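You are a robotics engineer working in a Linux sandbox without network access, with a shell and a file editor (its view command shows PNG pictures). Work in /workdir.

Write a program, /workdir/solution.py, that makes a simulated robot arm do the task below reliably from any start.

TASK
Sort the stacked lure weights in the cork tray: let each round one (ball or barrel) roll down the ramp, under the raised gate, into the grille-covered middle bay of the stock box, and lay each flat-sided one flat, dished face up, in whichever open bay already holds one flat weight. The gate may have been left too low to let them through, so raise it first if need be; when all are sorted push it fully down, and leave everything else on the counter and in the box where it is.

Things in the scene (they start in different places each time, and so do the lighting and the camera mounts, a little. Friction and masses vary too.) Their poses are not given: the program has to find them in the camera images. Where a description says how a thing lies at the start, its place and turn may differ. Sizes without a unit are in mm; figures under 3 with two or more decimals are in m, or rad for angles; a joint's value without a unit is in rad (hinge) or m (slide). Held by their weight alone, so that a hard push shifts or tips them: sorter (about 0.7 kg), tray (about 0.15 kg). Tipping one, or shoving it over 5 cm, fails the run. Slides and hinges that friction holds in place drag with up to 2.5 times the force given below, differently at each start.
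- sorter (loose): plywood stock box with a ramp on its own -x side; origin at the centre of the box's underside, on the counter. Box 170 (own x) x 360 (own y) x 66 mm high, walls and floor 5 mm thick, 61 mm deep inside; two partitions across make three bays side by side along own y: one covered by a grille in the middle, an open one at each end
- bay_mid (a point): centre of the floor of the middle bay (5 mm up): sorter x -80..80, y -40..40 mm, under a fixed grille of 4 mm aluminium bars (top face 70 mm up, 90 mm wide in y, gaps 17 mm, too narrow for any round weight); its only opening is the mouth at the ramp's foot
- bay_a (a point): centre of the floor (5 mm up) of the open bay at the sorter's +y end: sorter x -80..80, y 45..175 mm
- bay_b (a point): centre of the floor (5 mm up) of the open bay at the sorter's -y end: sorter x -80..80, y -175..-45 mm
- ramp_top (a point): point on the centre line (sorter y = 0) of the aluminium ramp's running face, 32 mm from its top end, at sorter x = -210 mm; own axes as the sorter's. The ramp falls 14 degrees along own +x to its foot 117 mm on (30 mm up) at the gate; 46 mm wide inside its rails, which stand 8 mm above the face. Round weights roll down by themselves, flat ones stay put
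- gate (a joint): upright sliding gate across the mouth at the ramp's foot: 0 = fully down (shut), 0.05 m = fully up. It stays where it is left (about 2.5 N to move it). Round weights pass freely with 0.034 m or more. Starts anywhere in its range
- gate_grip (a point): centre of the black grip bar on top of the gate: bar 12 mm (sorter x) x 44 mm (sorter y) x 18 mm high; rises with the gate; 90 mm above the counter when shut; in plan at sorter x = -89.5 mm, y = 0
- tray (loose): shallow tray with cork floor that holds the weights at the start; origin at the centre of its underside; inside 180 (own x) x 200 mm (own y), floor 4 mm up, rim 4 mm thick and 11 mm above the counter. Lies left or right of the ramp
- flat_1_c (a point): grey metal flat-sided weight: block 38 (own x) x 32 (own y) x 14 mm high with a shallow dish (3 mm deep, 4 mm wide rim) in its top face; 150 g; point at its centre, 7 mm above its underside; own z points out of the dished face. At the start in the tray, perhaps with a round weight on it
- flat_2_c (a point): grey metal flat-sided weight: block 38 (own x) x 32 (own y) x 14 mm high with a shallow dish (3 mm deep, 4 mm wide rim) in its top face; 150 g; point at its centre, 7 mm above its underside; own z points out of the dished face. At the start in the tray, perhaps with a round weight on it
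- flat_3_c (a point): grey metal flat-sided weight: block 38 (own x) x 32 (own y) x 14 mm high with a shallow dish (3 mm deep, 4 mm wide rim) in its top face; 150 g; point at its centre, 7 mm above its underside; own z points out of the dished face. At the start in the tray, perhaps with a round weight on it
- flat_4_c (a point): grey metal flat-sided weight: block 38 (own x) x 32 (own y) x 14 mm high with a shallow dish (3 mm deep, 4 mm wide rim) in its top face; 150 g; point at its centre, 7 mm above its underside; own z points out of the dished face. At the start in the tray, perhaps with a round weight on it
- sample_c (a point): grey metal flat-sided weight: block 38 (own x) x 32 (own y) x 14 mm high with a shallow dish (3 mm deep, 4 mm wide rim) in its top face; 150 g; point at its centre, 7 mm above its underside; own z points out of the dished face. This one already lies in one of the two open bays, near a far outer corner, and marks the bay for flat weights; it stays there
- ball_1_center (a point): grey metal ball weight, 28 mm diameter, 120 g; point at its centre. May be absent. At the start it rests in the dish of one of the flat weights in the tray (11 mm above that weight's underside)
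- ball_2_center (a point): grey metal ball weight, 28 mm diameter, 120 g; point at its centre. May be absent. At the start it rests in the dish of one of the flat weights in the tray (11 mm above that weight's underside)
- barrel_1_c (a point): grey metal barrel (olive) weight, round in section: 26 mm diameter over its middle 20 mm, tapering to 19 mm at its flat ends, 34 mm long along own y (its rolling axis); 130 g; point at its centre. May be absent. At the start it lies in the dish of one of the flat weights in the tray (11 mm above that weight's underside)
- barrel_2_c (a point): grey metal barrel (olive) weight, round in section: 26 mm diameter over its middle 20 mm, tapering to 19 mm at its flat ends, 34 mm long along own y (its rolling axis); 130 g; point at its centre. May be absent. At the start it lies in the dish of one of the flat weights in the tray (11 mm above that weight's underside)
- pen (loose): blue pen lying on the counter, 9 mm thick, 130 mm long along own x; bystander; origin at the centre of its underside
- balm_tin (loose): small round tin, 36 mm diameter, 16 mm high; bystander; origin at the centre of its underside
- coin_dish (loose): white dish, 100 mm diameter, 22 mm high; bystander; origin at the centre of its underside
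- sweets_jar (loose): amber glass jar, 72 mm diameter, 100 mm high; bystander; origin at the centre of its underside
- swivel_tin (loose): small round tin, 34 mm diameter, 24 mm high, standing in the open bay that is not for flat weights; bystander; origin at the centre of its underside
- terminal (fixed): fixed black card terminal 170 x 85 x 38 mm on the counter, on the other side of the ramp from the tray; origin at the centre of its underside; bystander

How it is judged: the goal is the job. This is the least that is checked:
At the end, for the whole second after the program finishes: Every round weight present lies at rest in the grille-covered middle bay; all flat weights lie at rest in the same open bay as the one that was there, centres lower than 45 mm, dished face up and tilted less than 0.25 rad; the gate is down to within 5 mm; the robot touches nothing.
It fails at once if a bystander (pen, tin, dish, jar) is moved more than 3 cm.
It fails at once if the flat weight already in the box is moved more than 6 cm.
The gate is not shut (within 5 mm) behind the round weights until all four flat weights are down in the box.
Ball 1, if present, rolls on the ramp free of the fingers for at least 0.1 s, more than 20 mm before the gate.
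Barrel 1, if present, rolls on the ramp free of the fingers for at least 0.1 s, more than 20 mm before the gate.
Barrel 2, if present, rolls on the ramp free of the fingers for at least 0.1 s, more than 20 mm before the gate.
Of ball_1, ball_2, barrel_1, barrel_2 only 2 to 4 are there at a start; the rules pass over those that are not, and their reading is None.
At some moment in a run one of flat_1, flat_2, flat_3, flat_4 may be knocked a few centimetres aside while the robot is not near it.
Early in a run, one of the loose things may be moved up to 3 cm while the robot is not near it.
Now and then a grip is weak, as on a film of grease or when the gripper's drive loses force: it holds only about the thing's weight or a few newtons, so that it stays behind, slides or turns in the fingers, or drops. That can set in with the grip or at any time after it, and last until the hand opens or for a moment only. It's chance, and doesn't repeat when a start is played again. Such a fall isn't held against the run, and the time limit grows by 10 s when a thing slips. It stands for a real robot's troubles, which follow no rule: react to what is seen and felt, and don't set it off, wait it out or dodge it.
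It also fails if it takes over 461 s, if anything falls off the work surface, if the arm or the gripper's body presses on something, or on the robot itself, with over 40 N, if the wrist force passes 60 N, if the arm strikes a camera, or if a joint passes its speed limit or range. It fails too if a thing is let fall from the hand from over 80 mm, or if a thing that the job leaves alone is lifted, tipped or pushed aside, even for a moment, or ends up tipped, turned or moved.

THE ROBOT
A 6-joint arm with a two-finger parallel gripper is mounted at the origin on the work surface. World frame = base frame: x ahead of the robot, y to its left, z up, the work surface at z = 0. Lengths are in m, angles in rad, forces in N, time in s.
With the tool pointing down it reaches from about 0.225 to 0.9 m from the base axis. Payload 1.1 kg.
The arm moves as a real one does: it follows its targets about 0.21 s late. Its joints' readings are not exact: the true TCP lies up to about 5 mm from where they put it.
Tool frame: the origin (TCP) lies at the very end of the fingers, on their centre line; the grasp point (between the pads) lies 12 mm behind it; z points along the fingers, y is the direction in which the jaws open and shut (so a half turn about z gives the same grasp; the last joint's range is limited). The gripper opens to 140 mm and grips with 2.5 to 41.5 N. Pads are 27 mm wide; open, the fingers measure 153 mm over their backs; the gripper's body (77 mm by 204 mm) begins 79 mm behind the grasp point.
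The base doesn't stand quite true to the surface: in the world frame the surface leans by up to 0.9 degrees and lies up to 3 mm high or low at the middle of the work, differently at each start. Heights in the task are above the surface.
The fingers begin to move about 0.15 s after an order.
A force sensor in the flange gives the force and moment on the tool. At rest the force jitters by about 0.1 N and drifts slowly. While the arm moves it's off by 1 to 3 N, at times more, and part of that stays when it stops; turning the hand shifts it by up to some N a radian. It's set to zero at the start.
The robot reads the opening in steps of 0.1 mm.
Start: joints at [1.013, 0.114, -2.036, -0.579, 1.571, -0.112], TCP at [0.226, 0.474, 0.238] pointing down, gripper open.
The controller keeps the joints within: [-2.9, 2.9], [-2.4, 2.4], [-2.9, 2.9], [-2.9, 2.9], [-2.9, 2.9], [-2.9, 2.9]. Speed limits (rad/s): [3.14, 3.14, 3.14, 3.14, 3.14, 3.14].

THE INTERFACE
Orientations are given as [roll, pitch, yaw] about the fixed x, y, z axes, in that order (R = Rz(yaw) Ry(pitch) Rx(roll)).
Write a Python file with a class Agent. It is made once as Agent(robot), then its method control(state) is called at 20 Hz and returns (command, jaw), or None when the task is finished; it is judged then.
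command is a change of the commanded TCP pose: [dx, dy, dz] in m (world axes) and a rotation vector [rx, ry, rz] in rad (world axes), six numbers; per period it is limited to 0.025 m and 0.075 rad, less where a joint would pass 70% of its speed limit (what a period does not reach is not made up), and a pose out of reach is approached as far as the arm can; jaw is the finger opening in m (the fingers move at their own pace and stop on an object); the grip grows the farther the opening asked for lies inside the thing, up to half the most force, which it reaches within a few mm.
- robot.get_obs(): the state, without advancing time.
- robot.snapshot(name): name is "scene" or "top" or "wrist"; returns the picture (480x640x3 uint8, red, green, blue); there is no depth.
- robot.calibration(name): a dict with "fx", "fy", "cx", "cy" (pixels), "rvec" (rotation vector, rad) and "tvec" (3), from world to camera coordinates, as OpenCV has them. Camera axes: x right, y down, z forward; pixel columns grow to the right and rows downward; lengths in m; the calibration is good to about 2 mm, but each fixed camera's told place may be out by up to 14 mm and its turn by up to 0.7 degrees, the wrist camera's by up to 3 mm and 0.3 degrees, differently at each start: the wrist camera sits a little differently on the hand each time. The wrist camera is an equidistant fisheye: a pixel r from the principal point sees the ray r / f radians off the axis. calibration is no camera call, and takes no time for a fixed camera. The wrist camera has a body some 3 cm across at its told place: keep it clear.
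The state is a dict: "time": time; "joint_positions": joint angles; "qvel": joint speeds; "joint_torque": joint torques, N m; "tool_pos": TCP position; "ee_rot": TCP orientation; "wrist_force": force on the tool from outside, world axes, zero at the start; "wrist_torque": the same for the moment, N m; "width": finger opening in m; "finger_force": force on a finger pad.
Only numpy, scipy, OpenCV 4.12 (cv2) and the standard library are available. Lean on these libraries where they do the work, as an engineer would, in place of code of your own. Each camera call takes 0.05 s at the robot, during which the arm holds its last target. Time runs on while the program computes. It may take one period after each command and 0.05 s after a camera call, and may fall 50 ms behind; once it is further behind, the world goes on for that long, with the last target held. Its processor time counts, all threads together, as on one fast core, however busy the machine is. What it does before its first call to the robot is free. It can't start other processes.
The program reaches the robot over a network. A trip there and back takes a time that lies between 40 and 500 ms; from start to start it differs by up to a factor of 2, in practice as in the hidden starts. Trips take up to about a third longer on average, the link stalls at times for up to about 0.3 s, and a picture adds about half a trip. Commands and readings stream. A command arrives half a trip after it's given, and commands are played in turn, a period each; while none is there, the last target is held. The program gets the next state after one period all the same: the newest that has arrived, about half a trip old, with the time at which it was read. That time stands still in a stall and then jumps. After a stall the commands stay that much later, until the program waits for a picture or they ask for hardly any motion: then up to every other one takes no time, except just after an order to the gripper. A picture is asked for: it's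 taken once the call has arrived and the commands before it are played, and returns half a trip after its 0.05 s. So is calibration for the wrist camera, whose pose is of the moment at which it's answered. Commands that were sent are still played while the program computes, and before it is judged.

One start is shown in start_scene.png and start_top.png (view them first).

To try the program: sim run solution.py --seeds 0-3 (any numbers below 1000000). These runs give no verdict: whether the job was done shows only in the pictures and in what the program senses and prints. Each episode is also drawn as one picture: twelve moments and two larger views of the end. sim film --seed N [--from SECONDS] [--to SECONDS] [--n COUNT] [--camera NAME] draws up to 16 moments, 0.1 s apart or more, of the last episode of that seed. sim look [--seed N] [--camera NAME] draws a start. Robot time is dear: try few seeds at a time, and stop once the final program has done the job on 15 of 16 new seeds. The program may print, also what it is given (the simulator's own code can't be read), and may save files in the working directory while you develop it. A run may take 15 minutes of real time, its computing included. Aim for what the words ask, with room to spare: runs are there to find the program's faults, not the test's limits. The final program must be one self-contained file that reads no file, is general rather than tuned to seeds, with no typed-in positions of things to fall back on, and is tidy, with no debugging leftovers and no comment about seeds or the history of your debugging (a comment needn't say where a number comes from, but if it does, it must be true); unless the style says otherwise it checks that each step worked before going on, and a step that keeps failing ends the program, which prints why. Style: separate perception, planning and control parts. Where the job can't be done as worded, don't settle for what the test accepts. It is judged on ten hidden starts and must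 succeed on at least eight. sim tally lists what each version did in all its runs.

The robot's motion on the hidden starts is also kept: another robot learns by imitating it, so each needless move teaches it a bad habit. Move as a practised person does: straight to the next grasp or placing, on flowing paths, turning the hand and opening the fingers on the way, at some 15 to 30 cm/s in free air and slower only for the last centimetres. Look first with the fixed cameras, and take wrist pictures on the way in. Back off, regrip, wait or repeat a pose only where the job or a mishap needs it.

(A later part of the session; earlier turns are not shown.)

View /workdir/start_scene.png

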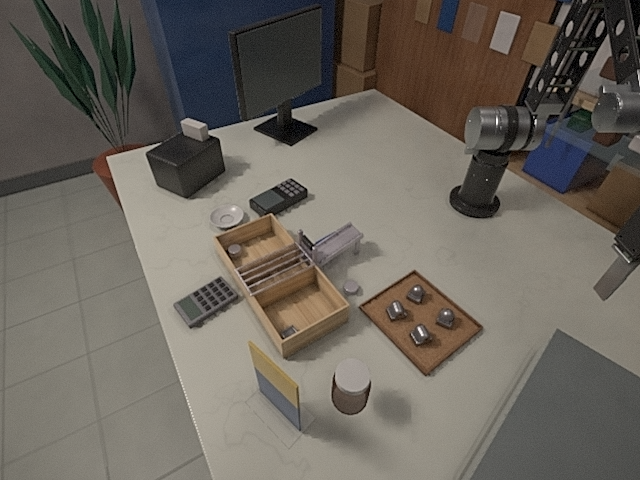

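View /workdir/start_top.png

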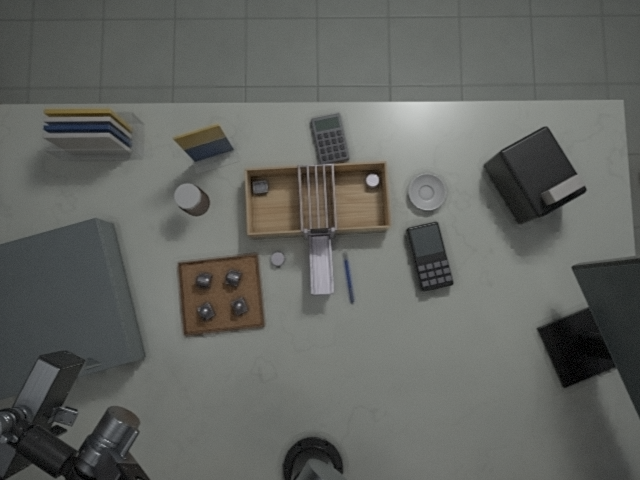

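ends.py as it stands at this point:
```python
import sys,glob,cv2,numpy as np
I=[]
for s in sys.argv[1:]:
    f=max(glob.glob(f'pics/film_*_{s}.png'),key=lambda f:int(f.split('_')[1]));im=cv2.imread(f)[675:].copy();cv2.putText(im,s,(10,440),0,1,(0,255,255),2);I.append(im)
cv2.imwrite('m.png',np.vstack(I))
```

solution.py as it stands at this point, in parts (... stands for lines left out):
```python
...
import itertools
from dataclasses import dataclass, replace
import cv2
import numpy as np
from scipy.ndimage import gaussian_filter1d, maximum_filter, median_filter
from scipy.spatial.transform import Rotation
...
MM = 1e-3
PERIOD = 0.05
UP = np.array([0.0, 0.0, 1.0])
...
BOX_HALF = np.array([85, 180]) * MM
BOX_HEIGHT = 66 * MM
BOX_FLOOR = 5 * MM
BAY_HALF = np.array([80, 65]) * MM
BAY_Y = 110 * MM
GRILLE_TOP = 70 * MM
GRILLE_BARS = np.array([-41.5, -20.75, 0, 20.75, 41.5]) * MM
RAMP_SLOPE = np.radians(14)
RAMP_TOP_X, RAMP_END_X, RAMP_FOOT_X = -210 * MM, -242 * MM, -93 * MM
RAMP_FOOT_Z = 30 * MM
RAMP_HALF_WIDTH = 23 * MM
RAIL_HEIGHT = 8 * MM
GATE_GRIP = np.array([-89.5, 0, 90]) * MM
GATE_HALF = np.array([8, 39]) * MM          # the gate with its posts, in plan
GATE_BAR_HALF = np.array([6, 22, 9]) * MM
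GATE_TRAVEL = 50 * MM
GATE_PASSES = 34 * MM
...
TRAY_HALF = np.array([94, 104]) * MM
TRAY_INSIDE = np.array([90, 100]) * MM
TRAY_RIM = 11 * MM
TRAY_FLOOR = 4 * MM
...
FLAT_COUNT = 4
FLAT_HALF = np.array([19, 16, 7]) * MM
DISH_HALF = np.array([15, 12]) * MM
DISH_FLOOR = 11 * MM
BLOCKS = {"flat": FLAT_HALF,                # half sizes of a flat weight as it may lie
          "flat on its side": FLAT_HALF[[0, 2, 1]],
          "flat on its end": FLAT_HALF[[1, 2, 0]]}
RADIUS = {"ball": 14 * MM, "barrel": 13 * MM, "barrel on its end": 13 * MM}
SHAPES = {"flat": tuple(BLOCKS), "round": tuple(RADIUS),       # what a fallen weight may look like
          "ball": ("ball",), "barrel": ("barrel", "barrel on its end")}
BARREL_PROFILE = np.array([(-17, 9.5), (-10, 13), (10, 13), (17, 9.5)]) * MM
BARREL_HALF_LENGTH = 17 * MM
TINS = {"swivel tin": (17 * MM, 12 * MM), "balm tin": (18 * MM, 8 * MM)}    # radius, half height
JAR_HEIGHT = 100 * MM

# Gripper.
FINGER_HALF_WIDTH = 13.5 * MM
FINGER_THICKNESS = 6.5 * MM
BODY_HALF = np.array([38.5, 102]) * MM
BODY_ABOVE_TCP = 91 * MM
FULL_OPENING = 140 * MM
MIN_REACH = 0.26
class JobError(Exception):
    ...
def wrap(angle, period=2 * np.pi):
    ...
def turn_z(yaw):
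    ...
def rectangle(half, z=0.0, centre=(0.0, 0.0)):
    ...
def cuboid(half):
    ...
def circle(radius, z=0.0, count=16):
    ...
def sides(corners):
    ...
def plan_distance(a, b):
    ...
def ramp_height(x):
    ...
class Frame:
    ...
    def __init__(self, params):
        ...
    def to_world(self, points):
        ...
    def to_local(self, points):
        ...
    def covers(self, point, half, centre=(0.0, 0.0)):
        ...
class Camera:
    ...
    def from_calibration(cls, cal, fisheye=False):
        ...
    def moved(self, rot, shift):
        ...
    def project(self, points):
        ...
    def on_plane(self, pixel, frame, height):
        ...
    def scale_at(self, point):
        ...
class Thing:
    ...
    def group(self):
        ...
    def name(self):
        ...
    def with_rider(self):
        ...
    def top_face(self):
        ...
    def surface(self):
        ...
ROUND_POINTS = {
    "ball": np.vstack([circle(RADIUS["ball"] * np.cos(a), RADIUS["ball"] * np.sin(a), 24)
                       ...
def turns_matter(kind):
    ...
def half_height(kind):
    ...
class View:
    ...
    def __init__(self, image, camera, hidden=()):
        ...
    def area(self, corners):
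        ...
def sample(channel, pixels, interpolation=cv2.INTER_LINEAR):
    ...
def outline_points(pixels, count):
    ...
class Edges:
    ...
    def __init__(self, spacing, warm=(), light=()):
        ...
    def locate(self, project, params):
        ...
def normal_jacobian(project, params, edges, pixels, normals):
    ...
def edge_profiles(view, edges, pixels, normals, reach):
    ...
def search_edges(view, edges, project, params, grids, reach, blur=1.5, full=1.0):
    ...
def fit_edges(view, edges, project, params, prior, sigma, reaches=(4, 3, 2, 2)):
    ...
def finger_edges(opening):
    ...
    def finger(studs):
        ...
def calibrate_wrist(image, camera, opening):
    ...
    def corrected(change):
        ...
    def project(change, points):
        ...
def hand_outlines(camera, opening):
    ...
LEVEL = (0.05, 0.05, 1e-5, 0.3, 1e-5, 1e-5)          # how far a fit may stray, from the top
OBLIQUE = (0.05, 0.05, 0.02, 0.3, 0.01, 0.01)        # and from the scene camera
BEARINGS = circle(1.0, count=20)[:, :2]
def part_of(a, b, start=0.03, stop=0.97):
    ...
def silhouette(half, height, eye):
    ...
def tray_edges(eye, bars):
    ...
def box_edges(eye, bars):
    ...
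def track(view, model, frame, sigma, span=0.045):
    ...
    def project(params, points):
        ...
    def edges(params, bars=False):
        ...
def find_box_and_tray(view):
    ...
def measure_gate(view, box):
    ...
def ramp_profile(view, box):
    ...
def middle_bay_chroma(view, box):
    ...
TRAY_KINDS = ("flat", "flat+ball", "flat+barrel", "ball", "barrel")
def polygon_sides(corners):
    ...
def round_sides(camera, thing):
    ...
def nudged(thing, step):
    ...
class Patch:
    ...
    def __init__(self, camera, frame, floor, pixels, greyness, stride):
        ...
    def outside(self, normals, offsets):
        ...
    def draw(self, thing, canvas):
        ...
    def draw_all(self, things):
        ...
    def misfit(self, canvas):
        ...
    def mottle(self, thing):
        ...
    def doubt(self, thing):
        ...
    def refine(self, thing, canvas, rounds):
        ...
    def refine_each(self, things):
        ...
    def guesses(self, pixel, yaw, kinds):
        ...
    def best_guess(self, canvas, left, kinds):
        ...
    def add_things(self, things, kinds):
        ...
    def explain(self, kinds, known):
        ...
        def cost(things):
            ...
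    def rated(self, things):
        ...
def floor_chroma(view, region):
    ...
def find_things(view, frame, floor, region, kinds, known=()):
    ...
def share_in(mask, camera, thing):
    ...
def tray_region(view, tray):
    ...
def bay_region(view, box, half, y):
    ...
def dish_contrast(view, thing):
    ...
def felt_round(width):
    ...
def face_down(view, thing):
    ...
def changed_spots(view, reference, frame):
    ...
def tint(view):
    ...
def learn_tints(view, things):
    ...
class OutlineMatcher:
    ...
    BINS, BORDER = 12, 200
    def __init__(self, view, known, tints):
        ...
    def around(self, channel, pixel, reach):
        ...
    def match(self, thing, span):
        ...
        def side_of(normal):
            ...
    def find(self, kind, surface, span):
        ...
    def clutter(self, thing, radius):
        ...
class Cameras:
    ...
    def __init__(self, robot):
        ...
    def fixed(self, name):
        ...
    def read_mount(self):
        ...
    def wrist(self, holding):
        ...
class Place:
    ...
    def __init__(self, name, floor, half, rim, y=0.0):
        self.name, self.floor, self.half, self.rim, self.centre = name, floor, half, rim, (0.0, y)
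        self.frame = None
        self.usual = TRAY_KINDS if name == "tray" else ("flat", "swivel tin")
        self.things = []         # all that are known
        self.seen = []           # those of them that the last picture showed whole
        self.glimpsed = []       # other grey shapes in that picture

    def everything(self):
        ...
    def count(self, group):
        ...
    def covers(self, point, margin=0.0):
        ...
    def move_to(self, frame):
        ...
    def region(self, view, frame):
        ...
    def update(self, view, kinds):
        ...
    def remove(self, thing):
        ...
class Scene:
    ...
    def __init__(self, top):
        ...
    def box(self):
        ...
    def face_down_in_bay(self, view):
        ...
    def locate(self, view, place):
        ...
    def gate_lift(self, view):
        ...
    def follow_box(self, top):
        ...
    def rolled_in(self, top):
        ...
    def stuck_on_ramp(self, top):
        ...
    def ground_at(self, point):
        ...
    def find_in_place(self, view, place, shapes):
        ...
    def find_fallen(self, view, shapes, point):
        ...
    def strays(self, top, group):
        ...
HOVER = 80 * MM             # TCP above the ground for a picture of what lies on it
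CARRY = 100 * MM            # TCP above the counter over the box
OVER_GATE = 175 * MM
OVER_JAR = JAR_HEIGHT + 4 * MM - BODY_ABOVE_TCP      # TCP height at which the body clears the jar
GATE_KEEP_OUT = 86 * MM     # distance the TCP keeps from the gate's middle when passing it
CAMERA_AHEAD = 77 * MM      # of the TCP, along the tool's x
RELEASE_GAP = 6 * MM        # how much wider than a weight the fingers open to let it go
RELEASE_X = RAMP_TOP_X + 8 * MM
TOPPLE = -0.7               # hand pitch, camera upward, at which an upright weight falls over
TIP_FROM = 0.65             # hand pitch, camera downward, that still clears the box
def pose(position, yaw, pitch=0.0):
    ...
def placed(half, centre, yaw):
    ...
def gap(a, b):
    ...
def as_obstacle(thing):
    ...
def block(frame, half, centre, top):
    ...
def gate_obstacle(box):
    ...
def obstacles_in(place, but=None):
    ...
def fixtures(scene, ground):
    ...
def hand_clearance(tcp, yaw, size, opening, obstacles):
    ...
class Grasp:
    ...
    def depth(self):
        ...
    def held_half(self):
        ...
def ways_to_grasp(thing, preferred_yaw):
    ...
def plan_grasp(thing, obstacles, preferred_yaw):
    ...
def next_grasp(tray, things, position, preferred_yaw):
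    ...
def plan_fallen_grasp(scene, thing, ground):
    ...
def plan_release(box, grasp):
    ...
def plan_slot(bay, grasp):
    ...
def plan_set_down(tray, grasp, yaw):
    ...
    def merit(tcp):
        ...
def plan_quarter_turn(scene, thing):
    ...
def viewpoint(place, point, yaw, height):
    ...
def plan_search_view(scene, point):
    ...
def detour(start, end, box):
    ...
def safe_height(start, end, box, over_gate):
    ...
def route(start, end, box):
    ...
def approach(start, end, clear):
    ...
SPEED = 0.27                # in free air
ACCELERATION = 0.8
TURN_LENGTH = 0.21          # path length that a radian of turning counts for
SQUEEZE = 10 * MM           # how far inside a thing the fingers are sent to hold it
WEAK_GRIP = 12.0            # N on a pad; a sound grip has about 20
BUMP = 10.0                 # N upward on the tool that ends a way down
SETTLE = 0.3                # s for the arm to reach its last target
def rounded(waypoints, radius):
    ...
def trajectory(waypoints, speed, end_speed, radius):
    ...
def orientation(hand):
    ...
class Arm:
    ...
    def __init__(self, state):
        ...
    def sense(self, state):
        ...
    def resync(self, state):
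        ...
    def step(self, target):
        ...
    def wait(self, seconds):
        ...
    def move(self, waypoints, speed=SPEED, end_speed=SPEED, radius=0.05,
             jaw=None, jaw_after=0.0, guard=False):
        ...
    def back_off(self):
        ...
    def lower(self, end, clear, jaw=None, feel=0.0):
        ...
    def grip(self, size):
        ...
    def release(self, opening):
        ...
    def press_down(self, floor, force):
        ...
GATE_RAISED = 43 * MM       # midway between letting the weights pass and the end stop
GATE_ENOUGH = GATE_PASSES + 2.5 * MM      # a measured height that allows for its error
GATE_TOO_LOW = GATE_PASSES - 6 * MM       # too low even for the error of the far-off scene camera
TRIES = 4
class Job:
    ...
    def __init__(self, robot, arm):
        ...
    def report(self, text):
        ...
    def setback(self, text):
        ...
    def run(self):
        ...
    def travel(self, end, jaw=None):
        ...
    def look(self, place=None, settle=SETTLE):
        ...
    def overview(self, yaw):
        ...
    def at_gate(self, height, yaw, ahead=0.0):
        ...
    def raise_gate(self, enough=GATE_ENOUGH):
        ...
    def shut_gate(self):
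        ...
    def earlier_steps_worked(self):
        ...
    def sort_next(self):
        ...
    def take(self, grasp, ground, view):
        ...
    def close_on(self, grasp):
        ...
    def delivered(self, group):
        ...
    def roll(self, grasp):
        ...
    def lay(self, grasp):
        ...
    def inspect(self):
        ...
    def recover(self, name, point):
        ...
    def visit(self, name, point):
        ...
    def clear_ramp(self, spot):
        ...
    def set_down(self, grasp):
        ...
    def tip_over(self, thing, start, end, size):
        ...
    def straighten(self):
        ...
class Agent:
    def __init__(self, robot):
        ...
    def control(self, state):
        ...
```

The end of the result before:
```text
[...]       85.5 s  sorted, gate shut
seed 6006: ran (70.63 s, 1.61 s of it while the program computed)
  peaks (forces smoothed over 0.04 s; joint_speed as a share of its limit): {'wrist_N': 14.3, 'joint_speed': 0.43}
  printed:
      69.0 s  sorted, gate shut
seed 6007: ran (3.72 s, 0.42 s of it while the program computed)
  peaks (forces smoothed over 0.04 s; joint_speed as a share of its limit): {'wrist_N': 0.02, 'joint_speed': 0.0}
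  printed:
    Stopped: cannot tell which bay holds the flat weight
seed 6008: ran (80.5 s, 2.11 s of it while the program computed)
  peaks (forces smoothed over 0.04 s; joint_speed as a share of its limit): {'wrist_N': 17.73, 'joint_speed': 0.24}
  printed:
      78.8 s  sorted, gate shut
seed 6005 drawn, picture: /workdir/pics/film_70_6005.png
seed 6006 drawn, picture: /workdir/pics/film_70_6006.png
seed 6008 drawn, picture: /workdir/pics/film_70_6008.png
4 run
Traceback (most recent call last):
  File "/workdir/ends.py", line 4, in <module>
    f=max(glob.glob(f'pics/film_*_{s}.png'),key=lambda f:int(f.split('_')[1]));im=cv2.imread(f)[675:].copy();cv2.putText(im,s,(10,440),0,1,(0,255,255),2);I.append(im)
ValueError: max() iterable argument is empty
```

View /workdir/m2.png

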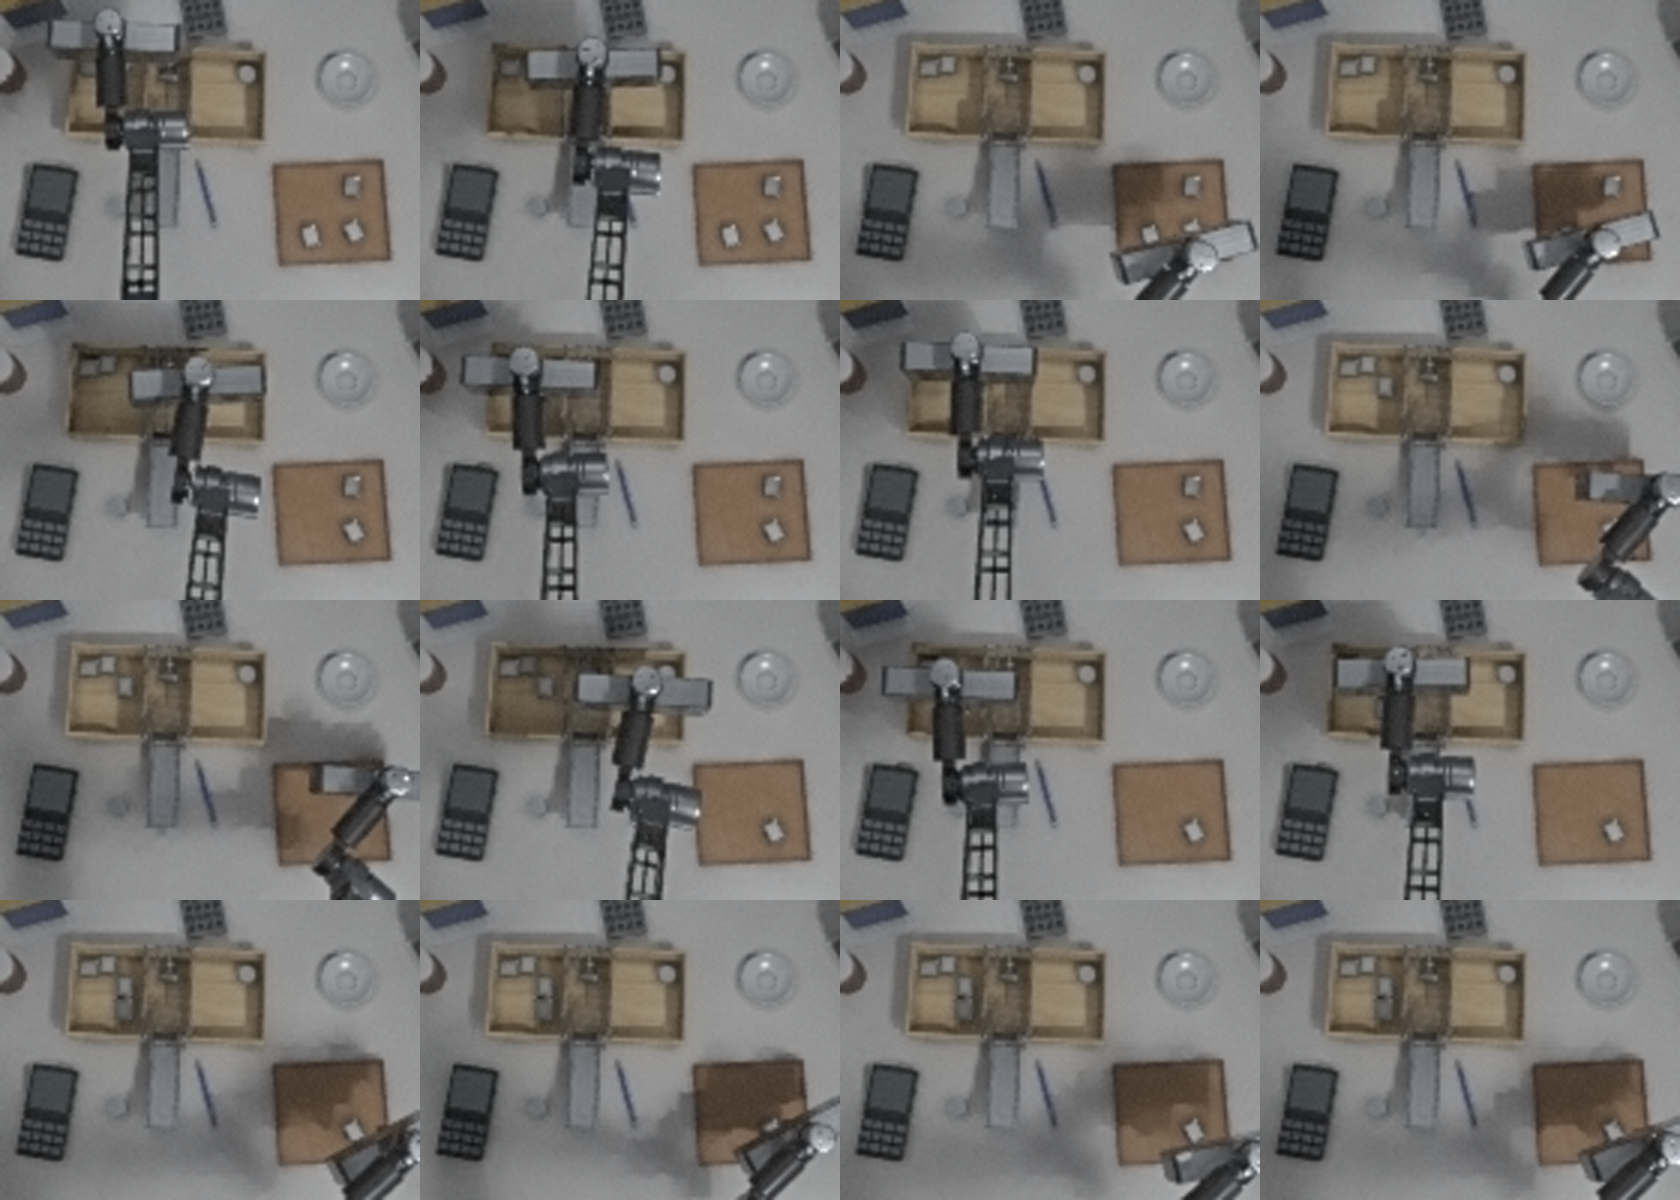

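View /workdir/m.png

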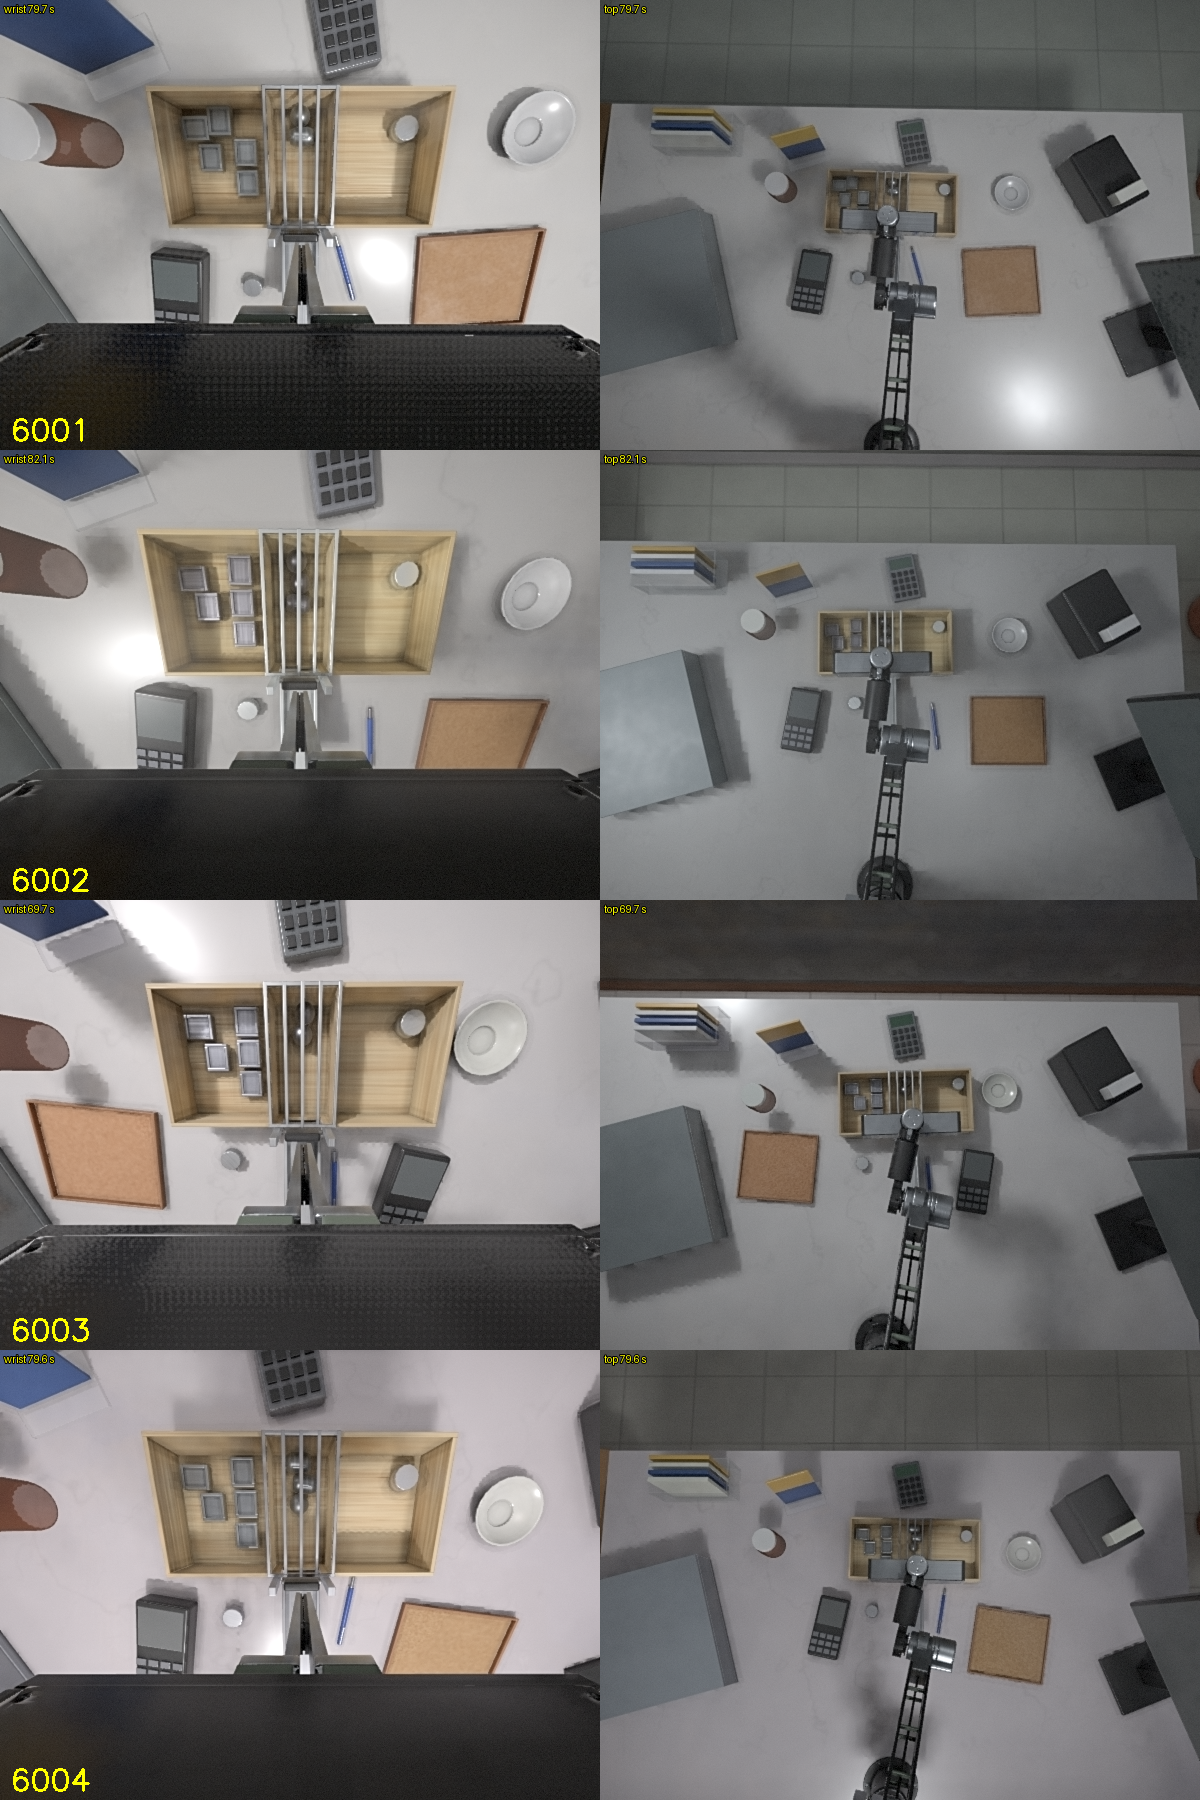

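```bash
cd /workdir && sim run dev.py --seeds 6007; sim look --seed 6007 --camera top; python3 ends.py 6005 6006 6008; time sim look --seed 7000 --camera top; ls pics | grep -v "film\|part" | head
```

View /workdir/m.png

```text
seed 6007: ran (3.7 s, 0.4 s of it while the program computed)
  peaks (forces smoothed over 0.04 s; joint_speed as a share of its limit): {'wrist_N': 0.02, 'joint_speed': 0.0}
  printed:
    Stopped: cannot tell which bay holds the flat weight
    data/r_0466075.pkl
1 run
picture: /workdir/pics/look_19.png
picture: /workdir/pics/look_20.png
look_1.png
look_10.png
look_11.png
look_12.png
look_13.png
look_14.png
look_15.png
look_16.png
look_17.png
look_18.png

real	0m3.012s
user	0m0.038s
sys	0m0.008s
```

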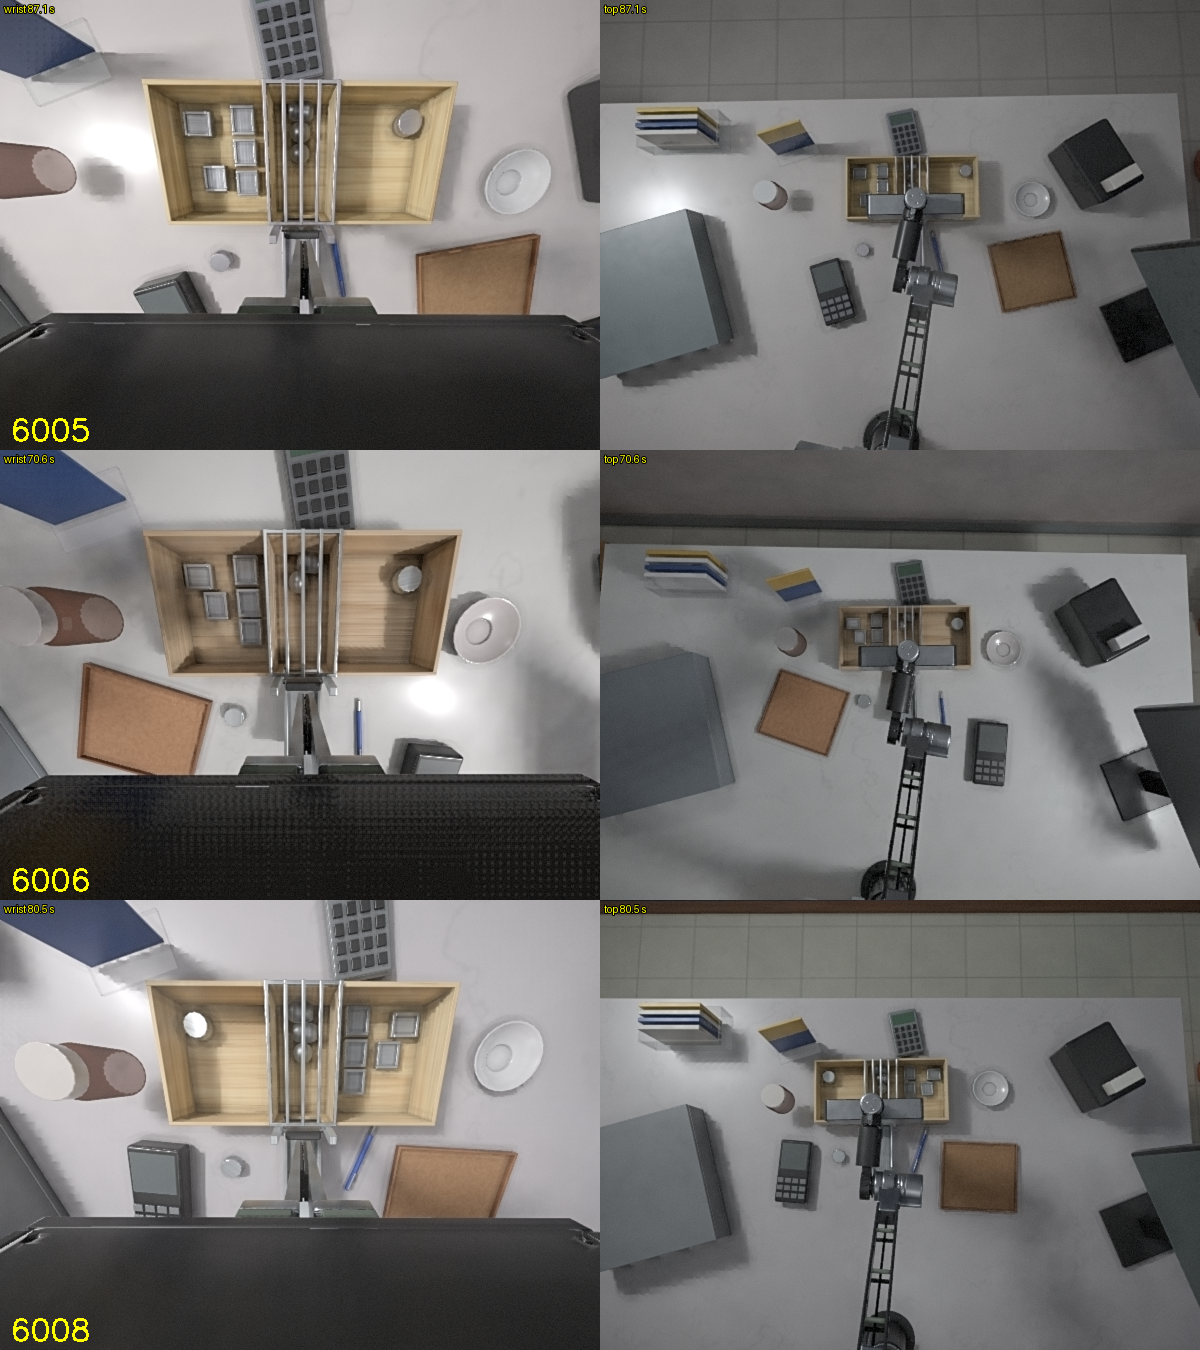

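```bash
cd /workdir && mkdir -p looks && cp pics/look_19.png looks/6007.png && cp pics/look_20.png looks/7000.png && for s in $(seq 7001 7059); do cp $(sim look --seed $s --camera top | awk '{print $2}') looks/$s.png; done; cat > t27.py <<'E'
exec(open('rp.py').read())
cal=load('data/r_0466075.pkl')['cals']['top'][0]
I=[]
for f in sorted(glob.glob('looks/*.png')):
    im=cv2.imread(f)[...,::-1].copy();v=View(im,Camera.from_calibration(cal))
    try: box,tray=find_box_and_tray(v)
    except JobError as e: print(f,im.shape,e);continue
    o=[]
    for s in (1,-1):
        R=bay_region(v,box,BAY_HALF,s*BAY_Y)
        o.append([[(t.kind[:4],int(t.misfit*1000)) for t in find_things(v,box,BOX_FLOOR,R,k)] for k in (('flat','swivel tin'),('flat',),('swivel tin',))])
    n=find_things(v,tray,TRAY_FLOOR,tray_region(v,tray),TRAY_KINDS)
    print(f[6:10],o,len(n))
    c=cv2.getRectSubPix(canvas(im,2),(330,120),tuple(map(float,2*v.camera.project(box.to_world([.04,0,.03])))));cv2.putText(c,f[6:10]+' '+' '.join(x[0][0][0] if x[0] else '-' for x in o),(90,115),0,.5,(0,255,255));I.append(c)
cv2.imwrite('m.png',grid(I,6))
E
python3 t27.py
```

View /workdir/m.png

```text
6007 [[[('flat', 16)], [('flat', 16)], [('swiv', 16)]], [[('flat', 7)], [('flat', 7)], [('swiv', 13)]]] 4
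7000 [[[('swiv', 2)], [('flat', 58)], [('swiv', 2)]], [[('flat', 18)], [('flat', 18)], [('swiv', 6)]]] 4
7001 [[[('swiv', 3)], [('flat', 48)], [('swiv', 3)]], [[('flat', 7)], [('flat', 7)], [('swiv', 18)]]] 4
7002 [[[('swiv', 2)], [('flat', 58)], [('swiv', 2)]], [[('flat', 6)], [('flat', 6)], [('swiv', 12)]]] 4
7003 [[[('flat', 7)], [('flat', 7)], [('swiv', 13)]], [[('swiv', 4)], [('flat', 67)], [('swiv', 4)]]] 4
7004 [[[('flat', 10)], [('flat', 10)], [('swiv', 17), ('swiv', 11)]], [[('swiv', 4)], [('flat', 33)], [('swiv', 4)]]] 4
7005 [[[('swiv', 7)], [('flat', 70)], [('swiv', 7)]], [[('flat', 7)], [('flat', 7)], [('swiv', 15)]]] 4
7006 [[[('swiv', 1)], [('flat', 63)], [('swiv', 1)]], [[('flat', 5)], [('flat', 5)], [('swiv', 21)]]] 4
7007 [[[('flat', 7)], [('flat', 7)], [('swiv', 19)]], [[('swiv', 5)], [('flat', 62)], [('swiv', 5)]]] 4
7008 [[[('swiv', 2)], [('flat', 59)], [('swiv', 2)]], [[('flat', 8)], [('flat', 8)], [('swiv', 11)]]] 4
7009 [[[('swiv', 12)], [('flat', 35)], [('swiv', 12)]], [[('flat', 4)], [('flat', 4)], [('swiv', 20)]]] 4
7010 [[[('swiv', 3)], [('flat', 53)], [('swiv', 3)]], [[('flat', 5)], [('flat', 5)], [('swiv', 19)]]] 4
7011 [[[('swiv', 2)], [('flat', 67)], [('swiv', 2)]], [[('flat', 13)], [('flat', 13)], [('swiv', 9)]]] 4
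7012 [[[('flat', 9)], [('flat', 9)], [('swiv', 10)]], [[('swiv', 2)], [('flat', 48)], [('swiv', 2)]]] 4
7013 [[[('flat', 3)], [('flat', 3)], [('swiv', 13)]], [[('flat', 27)], [('flat', 27)], [('swiv', 16)]]] 4
7014 [[[('flat', 4)], [('flat', 4)], [('swiv', 17)]], [[('swiv', 6)], [('flat', 43)], [('swiv', 6)]]] 4
7015 [[[('flat', 7)], [('flat', 7)], [('swiv', 8), ('swiv', 9)]], [[('swiv', 2)], [('flat', 42)], [('swiv', 2)]]] 4
7016 [[[('swiv', 5)], [('flat', 71)], [('swiv', 5)]], [[('flat', 10)], [('flat', 10)], [('swiv', 8)]]] 4
7017 [[[('swiv', 3)], [('flat', 65)], [('swiv', 3)]], [[('flat', 8)], [('flat', 8)], [('swiv', 7)]]] 4
7018 [[[('swiv', 3)], [('flat', 45)], [('swiv', 3)]], [[('flat', 5)], [('flat', 5)], [('swiv', 15)]]] 4
7019 [[[('flat', 8)], [('flat', 8)], [('swiv', 18)]], [[('swiv', 1)], [('flat', 49)], [('swiv', 1)]]] 4
7020 [[[('swiv', 1)], [('flat', 63)], [('swiv', 1)]], [[('flat', 6)], [('flat', 6)], [('swiv', 15)]]] 4
7021 [[[('swiv', 3)], [('flat', 44)], [('swiv', 3)]], [[('flat', 4)], [('flat', 4)], [('swiv', 6), ('swiv', 8)]]] 4
7022 [[[('flat', 9)], [('flat', 9)], [('swiv', 17)]], [[('swiv', 3)], [('flat', 46)], [('swiv', 3)]]] 4
7023 [[[('flat', 14)], [('flat', 14)], [('swiv', 9)]], [[('swiv', 1)], [('flat', 62)], [('swiv', 1)]]] 4
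7024 [[[('flat', 7)], [('flat', 7)], [('swiv', 14)]], [[('swiv', 4)], [('flat', 53)], [('swiv', 4)]]] 4
7025 [[[('swiv', 6)], [('flat', 33)], [('swiv', 6)]], [[('flat', 12)], [('flat', 12)], [('swiv', 22)]]] 4
7026 [[[('swiv', 5)], [('flat', 64)], [('swiv', 5)]], [[('flat', 6)], [('flat', 6)], [('swiv', 10)]]] 5
7027 [[[('swiv', 3)], [('flat', 49)], [('swiv', 3)]], [[('flat', 10)], [('flat', 10)], [('swiv', 10), ('swiv', 12)]]] 4
7028 [[[('flat', 8)], [('flat', 8)], [('swiv', 11)]], [[('swiv', 4)], [('flat', 66)], [('swiv', 4)]]] 4
7029 [[[('swiv', 9)], [('flat', 30)], [('swiv', 9)]], [[('swiv', 2)], [('flat', 64)], [('swiv', 2)]]] 4
7030 [[[('flat', 7)], [('flat', 7)], [('swiv', 10)]], [[('swiv', 3)], [('flat', 33)], [('swiv', 3)]]] 4
7031 [[[('flat', 21)], [('flat', 21)], [('swiv', 8)]], [[('flat', 12)], [('flat', 12)], [('swiv', 2), ('swiv', 9), ('swiv', 6)]]] 4
7032 [[[('flat', 8)], [('flat', 8)], [('swiv', 10), ('swiv', 8)]], [[('swiv', 4)], [('flat', 38)], [('swiv', 4)]]] 4
7033 [[[('swiv', 3)], [('flat', 56)], [('swiv', 3)]], [[('flat', 8)], [('flat', 8)], [('swiv', 5), ('swiv', 4)]]] 4
7034 [[[('flat', 11)], [('flat', 11)], [('swiv', 9)]], [[('swiv', 4)], [('flat', 33)], [('swiv', 4)]]] 4
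7035 [[[('swiv', 3)], [('flat', 58)], [('swiv', 3)]], [[('flat', 6)], [('flat', 6)], [('swiv', 5), ('swiv', 13)]]] 4
7036 [[[('flat', 19)], [('flat', 19)], [('swiv', 12)]], [[('flat', 6)], [('flat', 6)], [('swiv', 20)]]] 4
7037 [[[('swiv', 6)], [('flat', 32)], [('swiv', 6)]], [[('flat', 10)], [('flat', 10)], [('swiv', 13)]]] 4
7038 [[[('swiv', 3)], [('flat', 41)], [('swiv', 3)]], [[('flat', 14)], [('flat', 14)], [('swiv', 3), ('swiv', 9), ('swiv', 9)]]] 4
7039 [[[('swiv', 7)], [('flat', 27)], [('swiv', 7)]], [[('flat', 9)], [('flat', 9)], [('swiv', 11)]]] 4
7040 [[[('flat', 3)], [('flat', 3)], [('swiv', 15)]], [[('swiv', 14)], [('flat', 37)], [('swiv', 14)]]] 4
7041 [[[('swiv', 1)], [('flat', 63)], [('swiv', 1)]], [[('flat', 4)], [('flat', 4)], [('swiv', 20)]]] 4
7042 [[[('flat', 7)], [('flat', 7)], [('swiv', 21)]], [[('swiv', 3)], [('flat', 42)], [('swiv', 3)]]] 4
7043 [[[('flat', 12)], [('flat', 12)], [('swiv', 8)]], [[('swiv', 4)], [('flat', 62)], [('swiv', 4)]]] 4
7044 [[[('swiv', 4)], [('flat', 37)], [('swiv', 4)]], [[('flat', 3)], [('flat', 3)], [('swiv', 18)]]] 4
7045 [[[('flat', 6)], [('flat', 6)], [('swiv', 17)]], [[('flat', 27)], [('flat', 27)], [('swiv', 7)]]] 4
7046 [[[('swiv', 3)], [('flat', 54)], [('swiv', 3)]], [[('flat', 7)], [('flat', 7)], [('swiv', 16)]]] 4
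7047 [[[('swiv', 3)], [('flat', 58)], [('swiv', 3)]], [[('flat', 4)], [('flat', 4)], [('swiv', 16)]]] 4
7048 [[[('flat', 11)], [('flat', 11)], [('swiv', 13)]], [[('flat', 22)], [('flat', 22)], [('swiv', 8)]]] 4
7049 [[[('swiv', 1)], [('flat', 54)], [('swiv', 1)]], [[('flat', 3)], [('flat', 3)], [('swiv', 17)]]] 4
7050 [[[('flat', 4)], [('flat', 4)], [('swiv', 16)]], [[('swiv', 3)], [('flat', 51)], [('swiv', 3)]]] 4
7051 [[[('swiv', 3)], [('flat', 47)], [('swiv', 3)]], [[('flat', 10)], [('flat', 10)], [('swiv', 9)]]] 4
7052 [[[('swiv', 8)], [('flat', 31)], [('swiv', 8)]], [[('flat', 6)], [('flat', 6)], [('swiv', 10)]]] 4
7053 [[[('swiv', 3)], [('flat', 48)], [('swiv', 3)]], [[('flat', 15)], [('flat', 15)], [('swiv', 3), ('swiv', 20), ('swiv', 12)]]] 4
7054 [[[('flat', 10)], [('flat', 10)], [('swiv', 15)]], [[('swiv', 6)], [('flat', 61)], [('swiv', 6)]]] 4
7055 [[[('swiv', 13)], [('flat', 33)], [('swiv', 13)]], [[('flat', 5)], [('flat', 5)], [('swiv', 15)]]] 4
7056 [[[('swiv', 2)], [('flat', 54)], [('swiv', 2)]], [[('flat', 11)], [('flat', 11)], [('swiv', 7)]]] 4
7057 [[[('swiv', 5)], [('flat', 37)], [('swiv', 5)]], [[('flat', 9)], [('flat', 9)], [('swiv', 5), ('swiv', 12), ('swiv', 13)]]] 4
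7058 [[[('flat', 6)], [('flat', 6)], [('swiv', 18)]], [[('swiv', 4)], [('flat', 46)], [('swiv', 4)]]] 4
7059 [[[('flat', 6)], [('flat', 6)], [('swiv', 8)]], [[('swiv', 3)], [('flat', 49)], [('swiv', 3)]]] 4
```

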